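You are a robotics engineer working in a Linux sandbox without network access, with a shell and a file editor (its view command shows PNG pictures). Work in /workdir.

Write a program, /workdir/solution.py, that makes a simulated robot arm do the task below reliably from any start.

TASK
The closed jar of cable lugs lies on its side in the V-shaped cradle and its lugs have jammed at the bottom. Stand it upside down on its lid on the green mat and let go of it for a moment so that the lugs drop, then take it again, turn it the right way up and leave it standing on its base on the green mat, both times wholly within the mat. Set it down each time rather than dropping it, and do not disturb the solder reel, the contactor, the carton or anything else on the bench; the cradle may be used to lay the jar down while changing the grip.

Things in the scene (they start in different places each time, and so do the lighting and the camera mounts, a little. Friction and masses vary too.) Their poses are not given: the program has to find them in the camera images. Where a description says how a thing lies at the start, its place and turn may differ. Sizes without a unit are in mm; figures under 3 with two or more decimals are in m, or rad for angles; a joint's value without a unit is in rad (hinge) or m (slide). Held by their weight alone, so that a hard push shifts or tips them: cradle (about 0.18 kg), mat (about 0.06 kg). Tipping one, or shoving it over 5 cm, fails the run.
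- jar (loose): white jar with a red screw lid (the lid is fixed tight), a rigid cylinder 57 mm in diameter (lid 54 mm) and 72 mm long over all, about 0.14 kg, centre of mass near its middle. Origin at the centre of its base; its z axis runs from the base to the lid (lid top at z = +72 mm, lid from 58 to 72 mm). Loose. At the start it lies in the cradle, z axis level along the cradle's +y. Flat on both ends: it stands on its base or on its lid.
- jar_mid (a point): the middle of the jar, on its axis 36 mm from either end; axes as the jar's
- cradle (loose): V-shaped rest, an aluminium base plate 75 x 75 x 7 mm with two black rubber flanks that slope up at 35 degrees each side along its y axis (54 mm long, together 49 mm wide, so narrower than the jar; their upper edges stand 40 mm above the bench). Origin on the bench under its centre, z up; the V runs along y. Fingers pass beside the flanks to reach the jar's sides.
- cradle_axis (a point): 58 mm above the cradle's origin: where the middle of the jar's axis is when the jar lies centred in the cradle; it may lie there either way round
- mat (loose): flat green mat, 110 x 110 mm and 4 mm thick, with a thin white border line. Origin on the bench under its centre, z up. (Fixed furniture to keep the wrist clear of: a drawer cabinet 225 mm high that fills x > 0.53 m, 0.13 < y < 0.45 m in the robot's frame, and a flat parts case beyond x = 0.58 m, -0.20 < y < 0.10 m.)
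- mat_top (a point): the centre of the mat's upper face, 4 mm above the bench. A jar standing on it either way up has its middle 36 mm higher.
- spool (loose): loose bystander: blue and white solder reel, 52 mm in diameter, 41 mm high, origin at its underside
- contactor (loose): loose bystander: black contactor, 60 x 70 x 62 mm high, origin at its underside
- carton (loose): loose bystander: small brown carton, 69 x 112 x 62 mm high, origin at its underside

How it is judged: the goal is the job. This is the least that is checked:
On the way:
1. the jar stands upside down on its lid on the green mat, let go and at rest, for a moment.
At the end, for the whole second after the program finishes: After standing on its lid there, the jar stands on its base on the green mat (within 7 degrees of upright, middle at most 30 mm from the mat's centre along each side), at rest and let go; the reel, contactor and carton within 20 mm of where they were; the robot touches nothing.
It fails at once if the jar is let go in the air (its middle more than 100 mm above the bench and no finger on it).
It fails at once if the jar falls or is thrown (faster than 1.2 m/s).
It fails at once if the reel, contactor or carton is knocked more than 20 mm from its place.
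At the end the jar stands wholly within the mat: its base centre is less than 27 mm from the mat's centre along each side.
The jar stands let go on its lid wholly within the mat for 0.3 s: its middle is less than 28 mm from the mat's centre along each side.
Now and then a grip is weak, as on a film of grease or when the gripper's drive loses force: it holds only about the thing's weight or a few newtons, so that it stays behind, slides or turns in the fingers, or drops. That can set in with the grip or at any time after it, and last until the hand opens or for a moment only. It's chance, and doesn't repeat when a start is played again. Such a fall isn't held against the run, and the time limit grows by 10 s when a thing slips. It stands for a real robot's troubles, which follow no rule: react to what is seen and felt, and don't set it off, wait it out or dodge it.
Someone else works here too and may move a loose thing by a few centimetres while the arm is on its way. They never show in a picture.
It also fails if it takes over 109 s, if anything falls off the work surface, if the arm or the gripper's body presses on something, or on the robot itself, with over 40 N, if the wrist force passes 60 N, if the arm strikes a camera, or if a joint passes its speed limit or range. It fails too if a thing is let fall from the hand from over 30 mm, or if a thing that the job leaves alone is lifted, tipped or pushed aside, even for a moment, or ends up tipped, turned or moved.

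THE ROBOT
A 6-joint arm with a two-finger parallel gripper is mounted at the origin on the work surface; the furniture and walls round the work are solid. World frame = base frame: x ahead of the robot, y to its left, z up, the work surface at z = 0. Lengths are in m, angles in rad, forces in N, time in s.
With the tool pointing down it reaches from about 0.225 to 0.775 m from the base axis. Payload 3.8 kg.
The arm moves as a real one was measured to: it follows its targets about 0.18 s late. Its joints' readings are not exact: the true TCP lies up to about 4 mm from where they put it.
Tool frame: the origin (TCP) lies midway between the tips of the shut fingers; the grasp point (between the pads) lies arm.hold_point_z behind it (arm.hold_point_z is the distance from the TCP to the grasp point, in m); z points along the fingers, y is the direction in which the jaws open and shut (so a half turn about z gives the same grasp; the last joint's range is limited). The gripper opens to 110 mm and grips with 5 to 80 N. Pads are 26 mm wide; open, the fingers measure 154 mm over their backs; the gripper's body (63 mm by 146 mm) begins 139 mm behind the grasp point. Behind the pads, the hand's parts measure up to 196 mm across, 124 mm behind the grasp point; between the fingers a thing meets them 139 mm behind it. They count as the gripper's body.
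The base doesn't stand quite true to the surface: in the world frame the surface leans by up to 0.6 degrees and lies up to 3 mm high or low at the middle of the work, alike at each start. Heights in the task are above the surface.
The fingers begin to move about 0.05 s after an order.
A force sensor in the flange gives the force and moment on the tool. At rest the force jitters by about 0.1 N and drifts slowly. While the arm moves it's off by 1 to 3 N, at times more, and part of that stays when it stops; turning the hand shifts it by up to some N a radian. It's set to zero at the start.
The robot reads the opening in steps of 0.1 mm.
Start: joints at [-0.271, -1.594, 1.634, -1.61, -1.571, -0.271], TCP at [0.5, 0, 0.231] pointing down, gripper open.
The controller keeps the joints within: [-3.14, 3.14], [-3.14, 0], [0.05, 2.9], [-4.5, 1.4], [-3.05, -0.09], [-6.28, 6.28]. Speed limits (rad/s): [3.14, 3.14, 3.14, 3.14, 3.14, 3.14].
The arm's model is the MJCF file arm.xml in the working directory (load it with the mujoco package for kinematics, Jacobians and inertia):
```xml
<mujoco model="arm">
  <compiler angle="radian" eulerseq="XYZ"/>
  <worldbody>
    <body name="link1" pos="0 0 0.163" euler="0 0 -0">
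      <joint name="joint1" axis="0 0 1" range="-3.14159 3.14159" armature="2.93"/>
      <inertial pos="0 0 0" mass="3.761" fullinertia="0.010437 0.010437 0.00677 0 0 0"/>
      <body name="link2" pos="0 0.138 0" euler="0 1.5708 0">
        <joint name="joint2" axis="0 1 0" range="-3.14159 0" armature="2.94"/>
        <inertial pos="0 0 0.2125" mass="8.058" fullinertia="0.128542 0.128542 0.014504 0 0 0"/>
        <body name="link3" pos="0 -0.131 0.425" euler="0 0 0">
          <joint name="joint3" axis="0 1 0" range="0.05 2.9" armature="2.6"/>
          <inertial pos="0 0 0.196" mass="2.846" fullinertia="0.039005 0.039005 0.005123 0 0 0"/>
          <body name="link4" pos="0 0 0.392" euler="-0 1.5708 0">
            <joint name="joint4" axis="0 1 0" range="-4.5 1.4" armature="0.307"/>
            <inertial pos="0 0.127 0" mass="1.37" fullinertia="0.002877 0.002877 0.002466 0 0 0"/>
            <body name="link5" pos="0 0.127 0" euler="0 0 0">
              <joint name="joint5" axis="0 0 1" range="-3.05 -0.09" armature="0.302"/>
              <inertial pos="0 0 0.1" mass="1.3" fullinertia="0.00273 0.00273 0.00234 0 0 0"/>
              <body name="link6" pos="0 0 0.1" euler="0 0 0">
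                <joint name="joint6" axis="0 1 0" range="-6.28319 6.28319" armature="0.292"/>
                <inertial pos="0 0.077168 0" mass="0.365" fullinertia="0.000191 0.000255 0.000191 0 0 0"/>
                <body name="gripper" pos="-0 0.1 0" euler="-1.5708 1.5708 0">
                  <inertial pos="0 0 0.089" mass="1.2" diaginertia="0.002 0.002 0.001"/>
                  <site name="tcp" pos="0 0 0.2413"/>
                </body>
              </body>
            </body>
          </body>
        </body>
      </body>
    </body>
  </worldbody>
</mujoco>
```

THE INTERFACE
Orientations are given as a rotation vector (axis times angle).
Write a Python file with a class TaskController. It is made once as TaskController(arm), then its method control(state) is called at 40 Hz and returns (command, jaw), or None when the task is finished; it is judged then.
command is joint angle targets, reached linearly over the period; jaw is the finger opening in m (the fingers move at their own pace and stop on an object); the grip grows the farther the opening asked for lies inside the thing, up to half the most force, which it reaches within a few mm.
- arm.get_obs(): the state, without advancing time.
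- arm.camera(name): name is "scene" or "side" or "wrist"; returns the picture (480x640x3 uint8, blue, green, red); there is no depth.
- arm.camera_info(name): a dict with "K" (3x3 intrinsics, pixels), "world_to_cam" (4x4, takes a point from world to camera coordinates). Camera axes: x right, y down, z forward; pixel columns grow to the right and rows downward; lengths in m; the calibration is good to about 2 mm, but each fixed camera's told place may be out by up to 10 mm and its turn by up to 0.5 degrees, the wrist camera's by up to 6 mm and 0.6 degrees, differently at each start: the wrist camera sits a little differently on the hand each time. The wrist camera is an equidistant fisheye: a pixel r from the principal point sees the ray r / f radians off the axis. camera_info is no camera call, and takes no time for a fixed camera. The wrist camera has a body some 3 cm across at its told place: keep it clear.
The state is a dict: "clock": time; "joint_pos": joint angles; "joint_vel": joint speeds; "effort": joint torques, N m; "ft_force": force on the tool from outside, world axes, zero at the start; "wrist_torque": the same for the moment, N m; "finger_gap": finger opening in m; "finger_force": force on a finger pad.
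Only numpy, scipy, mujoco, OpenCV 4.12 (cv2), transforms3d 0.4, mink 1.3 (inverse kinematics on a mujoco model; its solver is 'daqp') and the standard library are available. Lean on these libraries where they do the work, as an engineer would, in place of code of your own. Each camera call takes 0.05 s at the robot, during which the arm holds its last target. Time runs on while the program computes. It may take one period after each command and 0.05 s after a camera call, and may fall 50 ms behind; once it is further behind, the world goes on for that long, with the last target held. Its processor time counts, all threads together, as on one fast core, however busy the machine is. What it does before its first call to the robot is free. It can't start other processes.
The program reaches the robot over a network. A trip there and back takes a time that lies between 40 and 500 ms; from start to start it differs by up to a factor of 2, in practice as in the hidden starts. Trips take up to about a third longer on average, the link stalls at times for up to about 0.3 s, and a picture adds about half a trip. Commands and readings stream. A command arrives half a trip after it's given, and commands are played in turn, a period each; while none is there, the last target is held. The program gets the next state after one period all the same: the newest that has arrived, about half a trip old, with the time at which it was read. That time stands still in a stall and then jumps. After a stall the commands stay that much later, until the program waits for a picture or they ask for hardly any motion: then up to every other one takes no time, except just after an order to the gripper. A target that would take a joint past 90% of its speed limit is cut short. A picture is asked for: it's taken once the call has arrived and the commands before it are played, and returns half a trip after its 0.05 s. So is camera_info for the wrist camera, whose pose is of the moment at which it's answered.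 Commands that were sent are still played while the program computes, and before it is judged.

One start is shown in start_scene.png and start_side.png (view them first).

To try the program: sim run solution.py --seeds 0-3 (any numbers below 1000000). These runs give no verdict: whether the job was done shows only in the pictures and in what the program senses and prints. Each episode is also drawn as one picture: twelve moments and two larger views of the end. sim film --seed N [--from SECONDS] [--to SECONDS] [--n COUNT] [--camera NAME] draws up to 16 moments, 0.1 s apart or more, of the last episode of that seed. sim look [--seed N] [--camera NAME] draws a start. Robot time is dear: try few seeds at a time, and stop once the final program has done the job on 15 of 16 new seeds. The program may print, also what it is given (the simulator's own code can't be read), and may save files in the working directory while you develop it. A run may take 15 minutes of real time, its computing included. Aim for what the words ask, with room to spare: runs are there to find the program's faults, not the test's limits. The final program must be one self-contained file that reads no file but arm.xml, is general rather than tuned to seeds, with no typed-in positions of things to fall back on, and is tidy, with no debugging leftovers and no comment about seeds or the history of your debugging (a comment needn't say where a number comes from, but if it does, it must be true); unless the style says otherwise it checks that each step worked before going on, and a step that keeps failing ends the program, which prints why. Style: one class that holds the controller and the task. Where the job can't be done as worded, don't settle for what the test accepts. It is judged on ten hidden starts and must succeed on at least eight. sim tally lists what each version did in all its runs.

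View /workdir/start_scene.png

View /workdir/start_side.png

```bash
cd /workdir; ls -la; cat arm.xml; sim --help; sim run --help; sim look --help; nproc; python -V
```

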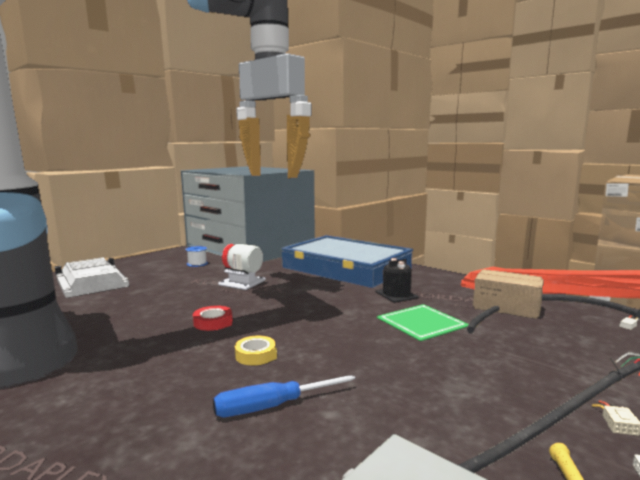

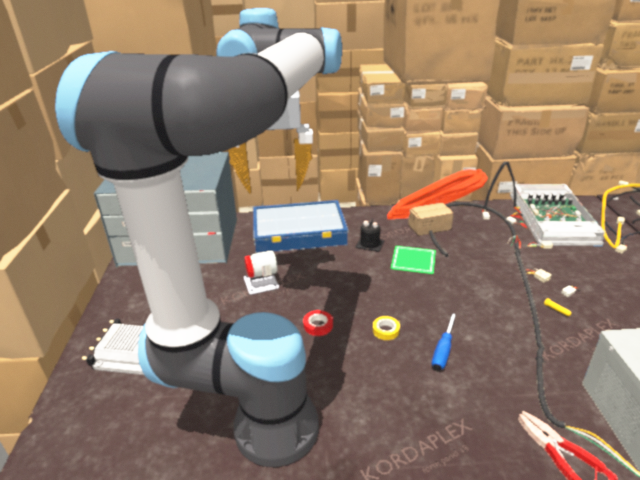

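```text
total 780
drwxr-xr-x  3 agent agent   4096 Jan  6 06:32 .
drwxr-xr-x 23 root  root    4096 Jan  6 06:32 ..
-rw-r--r--  1 agent agent   1907 Jan  1  1970 arm.xml
drwxr-xr-x  2 agent agent   4096 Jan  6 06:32 pics
-rw-r--r--  1 agent agent 352775 Jan  1  1970 start_scene.png
-rw-r--r--  1 agent agent 423914 Jan  1  1970 start_side.png
<mujoco model="arm">
  <compiler angle="radian" eulerseq="XYZ"/>
  <worldbody>
    <body name="link1" pos="0 0 0.163" euler="0 0 -0">
      <joint name="joint1" axis="0 0 1" range="-3.14159 3.14159" armature="2.93"/>
      <inertial pos="0 0 0" mass="3.761" fullinertia="0.010437 0.010437 0.00677 0 0 0"/>
      <body name="link2" pos="0 0.138 0" euler="0 1.5708 0">
        <joint name="joint2" axis="0 1 0" range="-3.14159 0" armature="2.94"/>
        <inertial pos="0 0 0.2125" mass="8.058" fullinertia="0.128542 0.128542 0.014504 0 0 0"/>
        <body name="link3" pos="0 -0.131 0.425" euler="0 0 0">
          <joint name="joint3" axis="0 1 0" range="0.05 2.9" armature="2.6"/>
          <inertial pos="0 0 0.196" mass="2.846" fullinertia="0.039005 0.039005 0.005123 0 0 0"/>
          <body name="link4" pos="0 0 0.392" euler="-0 1.5708 0">
            <joint name="joint4" axis="0 1 0" range="-4.5 1.4" armature="0.307"/>
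            <inertial pos="0 0.127 0" mass="1.37" fullinertia="0.002877 0.002877 0.002466 0 0 0"/>
            <body name="link5" pos="0 0.127 0" euler="0 0 0">
              <joint name="joint5" axis="0 0 1" range="-3.05 -0.09" armature="0.302"/>
              <inertial pos="0 0 0.1" mass="1.3" fullinertia="0.00273 0.00273 0.00234 0 0 0"/>
              <body name="link6" pos="0 0 0.1" euler="0 0 0">
                <joint name="joint6" axis="0 1 0" range="-6.28319 6.28319" armature="0.292"/>
                <inertial pos="0 0.077168 0" mass="0.365" fullinertia="0.000191 0.000255 0.000191 0 0 0"/>
                <body name="gripper" pos="-0 0.1 0" euler="-1.5708 1.5708 0">
                  <inertial pos="0 0 0.089" mass="1.2" diaginertia="0.002 0.002 0.001"/>
                  <site name="tcp" pos="0 0 0.2413"/>
                </body>
              </body>
            </body>
          </body>
        </body>
      </body>
    </body>
  </worldbody>
</mujoco>usage: sim [-h] {run,look,film,tally} ...

positional arguments:
  {run,look,film,tally}

options:
  -h, --help            show this help message and exit
usage: sim run [-h] [--seeds SEEDS] [--film] program

positional arguments:
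  program

options:
  -h, --help     show this help message and exit
  --seeds SEEDS
  --film
usage: sim look [-h] [--seed SEED] [--camera CAMERA]

options:
  -h, --help       show this help message and exit
  --seed SEED
  --camera CAMERA
4
Python 3.13.15
```

```bash
cd /workdir; for s in 1 2 3 4 5 6; do sim look --seed $s; done; sim look --seed 1 --camera wrist; ls pics; sim film --help
```

```text
picture: /workdir/pics/look_1.png
picture: /workdir/pics/look_2.png
picture: /workdir/pics/look_3.png
picture: /workdir/pics/look_4.png
picture: /workdir/pics/look_5.png
picture: /workdir/pics/look_6.png
picture: /workdir/pics/look_7.png
look_1.png
look_2.png
look_3.png
look_4.png
look_5.png
look_6.png
look_7.png
usage: sim film [-h] [--seed SEED] [--from START] [--to STOP] [--n N]
                [--camera CAMERA]

options:
  -h, --help       show this help message and exit
  --seed SEED
  --from START
  --to STOP
  --n N
  --camera CAMERA
```

```bash
cd /workdir; python -c "
import cv2,numpy as np
im=[cv2.imread(f'pics/look_{i}.png') for i in range(1,8)]
print([i.shape for i in im])
cv2.imwrite('m.png',np.vstack([np.hstack(im[0:3]),np.hstack(im[3:6])]))"
```

View /workdir/m.png

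View /workdir/pics/look_7.png

```text
[(480, 640, 3), (480, 640, 3), (480, 640, 3), (480, 640, 3), (480, 640, 3), (480, 640, 3), (480, 640, 3)]
```

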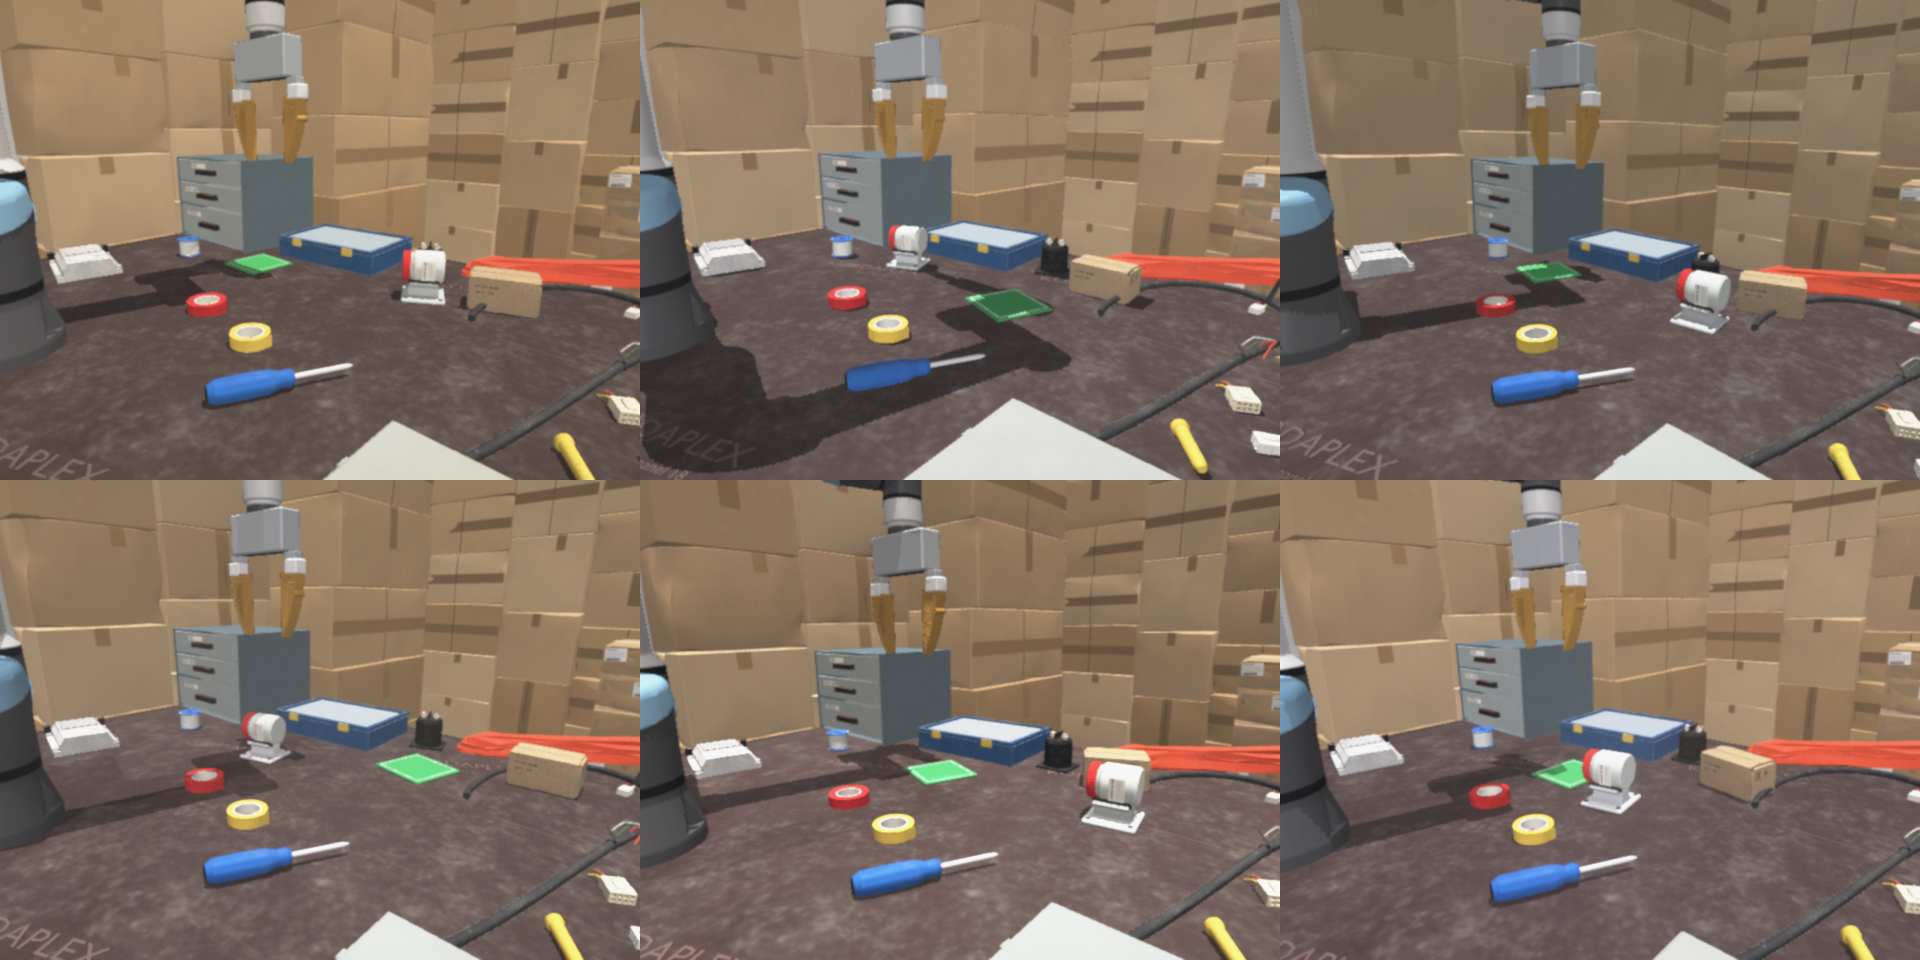

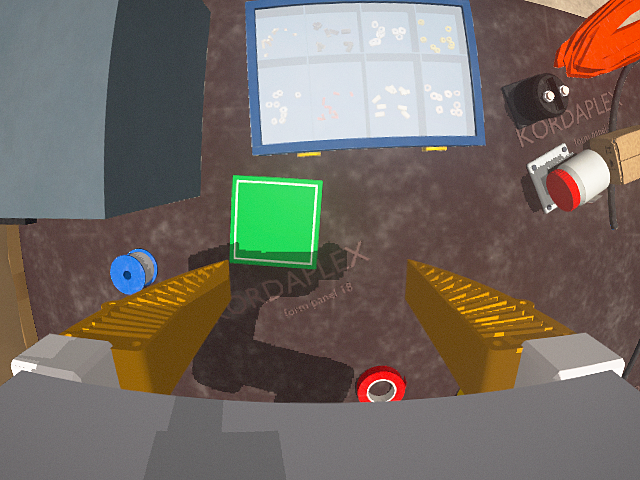

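```bash
cd /workdir; mkdir -p data; cat > probe.py <<'E'
import numpy as np, pickle, time, os
class TaskController:
    def __init__(s, arm):
        s.arm=arm; s.n=0
    def control(s, st):
        a=s.arm
        if s.n==0:
            d={'st':st,'hp':a.hold_point_z}
            ts=[st['clock']]
            for c in ('scene','side','wrist'):
                d[c]=a.camera(c); ts.append(a.get_obs()['clock']); d[c+'_i']=a.camera_info(c); ts.append(a.get_obs()['clock'])
            k=len(os.listdir('/workdir/data'))
            pickle.dump(d,open(f'/workdir/data/p{k}_{os.getpid()}.pkl','wb'))
            print(k,np.round(ts,3),a.hold_point_z)
            if k==0: print(st,d['scene_i'],d['side_i'],d['wrist_i'])
            s.q=np.array(st['joint_pos'])
        s.n+=1
        if s.n>2: return None
        return s.q,0.11
E
time sim run probe.py --seeds 0-7; ls data
```

```text
seed 0: ran (2.33 s)
  peaks (forces smoothed over 0.04 s; joint_speed as a share of its limit): {'wrist_N': 0.03, 'joint_speed': 0.0}
  printed:
    3 [0.    0.175 0.175 0.442 0.442 0.675 0.842] 0.0189
seed 1: ran (2.63 s)
  peaks (forces smoothed over 0.04 s; joint_speed as a share of its limit): {'wrist_N': 0.03, 'joint_speed': 0.0}
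  printed:
    1 [0.    0.233 0.233 0.542 0.542 0.908 1.083] 0.0189
seed 2: ran (2.4 s)
  peaks (forces smoothed over 0.04 s; joint_speed as a share of its limit): {'wrist_N': 0.03, 'joint_speed': 0.0}
  printed:
    0 [0.    0.183 0.183 0.45  0.45  0.733 0.892] 0.0189
    {'clock': 0.0, 'joint_pos': array([-0.271296, -1.594296,  1.6338  , -1.610304, -1.5708  , -0.271296]), 'joint_vel': array([-0.00076137, -0.0010543 ,  0.00117799,  0.00151685,  0.00148041,
           -0.00172747]), 'effort': array([-9.96960721e-02, -2.31605717e+01, -2.45798602e+01, -2.85659649e+00,
           -6.17492505e-03, -2.22109551e-02]), 'ft_force': array([0., 0., 0.]), 'wrist_torque': array([-0.00016778,  0.00158777,  0.00119733]), 'finger_force': 0.0, 'finger_gap': 0.11055899999999999} {'K': array([[445.18628201,   0.        , 316.17907072],
           [  0.        , 445.18628201, 246.19164268],
           [  0.        ,   0.        ,   1.        ]]), 'world_to_cam': array([[ 0.67841297, -0.73466003, -0.00552121, -0.43345513],
           [-0.1929425 , -0.17090904, -0.96621079,  0.13556717],
           [ 0.70889283,  0.6565552 , -0.25769405,  0.64996217],
           [ 0.        ,  0.        ,  0.        ,  1.        ]])} {'K': array([[496.3940302 ,   0.        , 318.99805777],
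           [  0.        , 496.3940302 , 241.81801682],
           [  0.        ,   0.        ,   1.        ]]), 'world_to_cam': array([[-0.04067716, -0.99886839, -0.02464363, -0.06405882],
           [-0.54109818,  0.04275621, -0.83987182,  0.36188821],
           [ 0.83997508, -0.02082897, -0.54222507,  0.9160131 ],
           [ 0.        ,  0.        ,  0.        ,  1.        ]])} {'K': array([[374.64079592,   0.        , 320.31200945],
           [  0.        , 374.64079592, 242.49880848],
           [  0.        ,   0.        ,   1.        ]]), 'world_to_cam': array([[-3.42745057e-04, -9.99999624e-01, -7.96894153e-04,
             2.75490666e-03],
           [-9.80216921e-01,  1.78238391e-04,  1.97926136e-01,
             4.64956691e-01],
           [-1.97925920e-01,  8.48967338e-04, -9.80216614e-01,
             5.55229900e-01],
           [ 0.00000000e+00,  0.00000000e+00,  0.00000000e+00,
             1.00000000e+00]])}
seed 3: ran (2.91 s)
  peaks (forces smoothed over 0.04 s; joint_speed as a share of its limit): {'wrist_N': 0.03, 'joint_speed': 0.0}
  printed:
    2 [0.    0.275 0.275 0.65  0.65  1.033 1.275] 0.0189
seed 4: ran (2.73 s)
  peaks (forces smoothed over 0.04 s; joint_speed as a share of its limit): {'wrist_N': 0.03, 'joint_speed': 0.0}
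  printed:
    6 [0.    0.25  0.25  0.6   0.6   0.958 1.192] 0.0189
seed 5: ran (2.43 s)
  peaks (forces smoothed over 0.04 s; joint_speed as a share of its limit): {'wrist_N': 0.03, 'joint_speed': 0.0}
  printed:
    4 [0.    0.117 0.117 0.533 0.533 0.783 0.933] 0.0189
seed 6: ran (2.28 s)
  peaks (forces smoothed over 0.04 s; joint_speed as a share of its limit): {'wrist_N': 0.03, 'joint_speed': 0.0}
  printed:
    5 [0.    0.175 0.175 0.417 0.417 0.658 0.783] 0.0189
seed 7: ran (3.01 s)
  peaks (forces smoothed over 0.04 s; joint_speed as a share of its limit): {'wrist_N': 0.03, 'joint_speed': 0.0}
  printed:
    7 [0.    0.267 0.267 0.667 0.667 1.075 1.417] 0.0189
seed 0 drawn, picture: /workdir/pics/film_8_0.png
seed 1 drawn, picture: /workdir/pics/film_8_1.png
seed 2 drawn, picture: /workdir/pics/film_8_2.png
seed 3 drawn, picture: /workdir/pics/film_8_3.png
seed 4 drawn, picture: /workdir/pics/film_8_4.png
seed 5 drawn, picture: /workdir/pics/film_8_5.png
seed 6 drawn, picture: /workdir/pics/film_8_6.png
seed 7 drawn, picture: /workdir/pics/film_8_7.png
8 run
p0_1002.pkl
p1_1001.pkl
p2_1000.pkl
p3_998.pkl
p4_1033.pkl
p5_1036.pkl
p6_1030.pkl
p7_1054.pkl

real	0m43.786s
user	0m0.028s
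sys	0m0.012s
```

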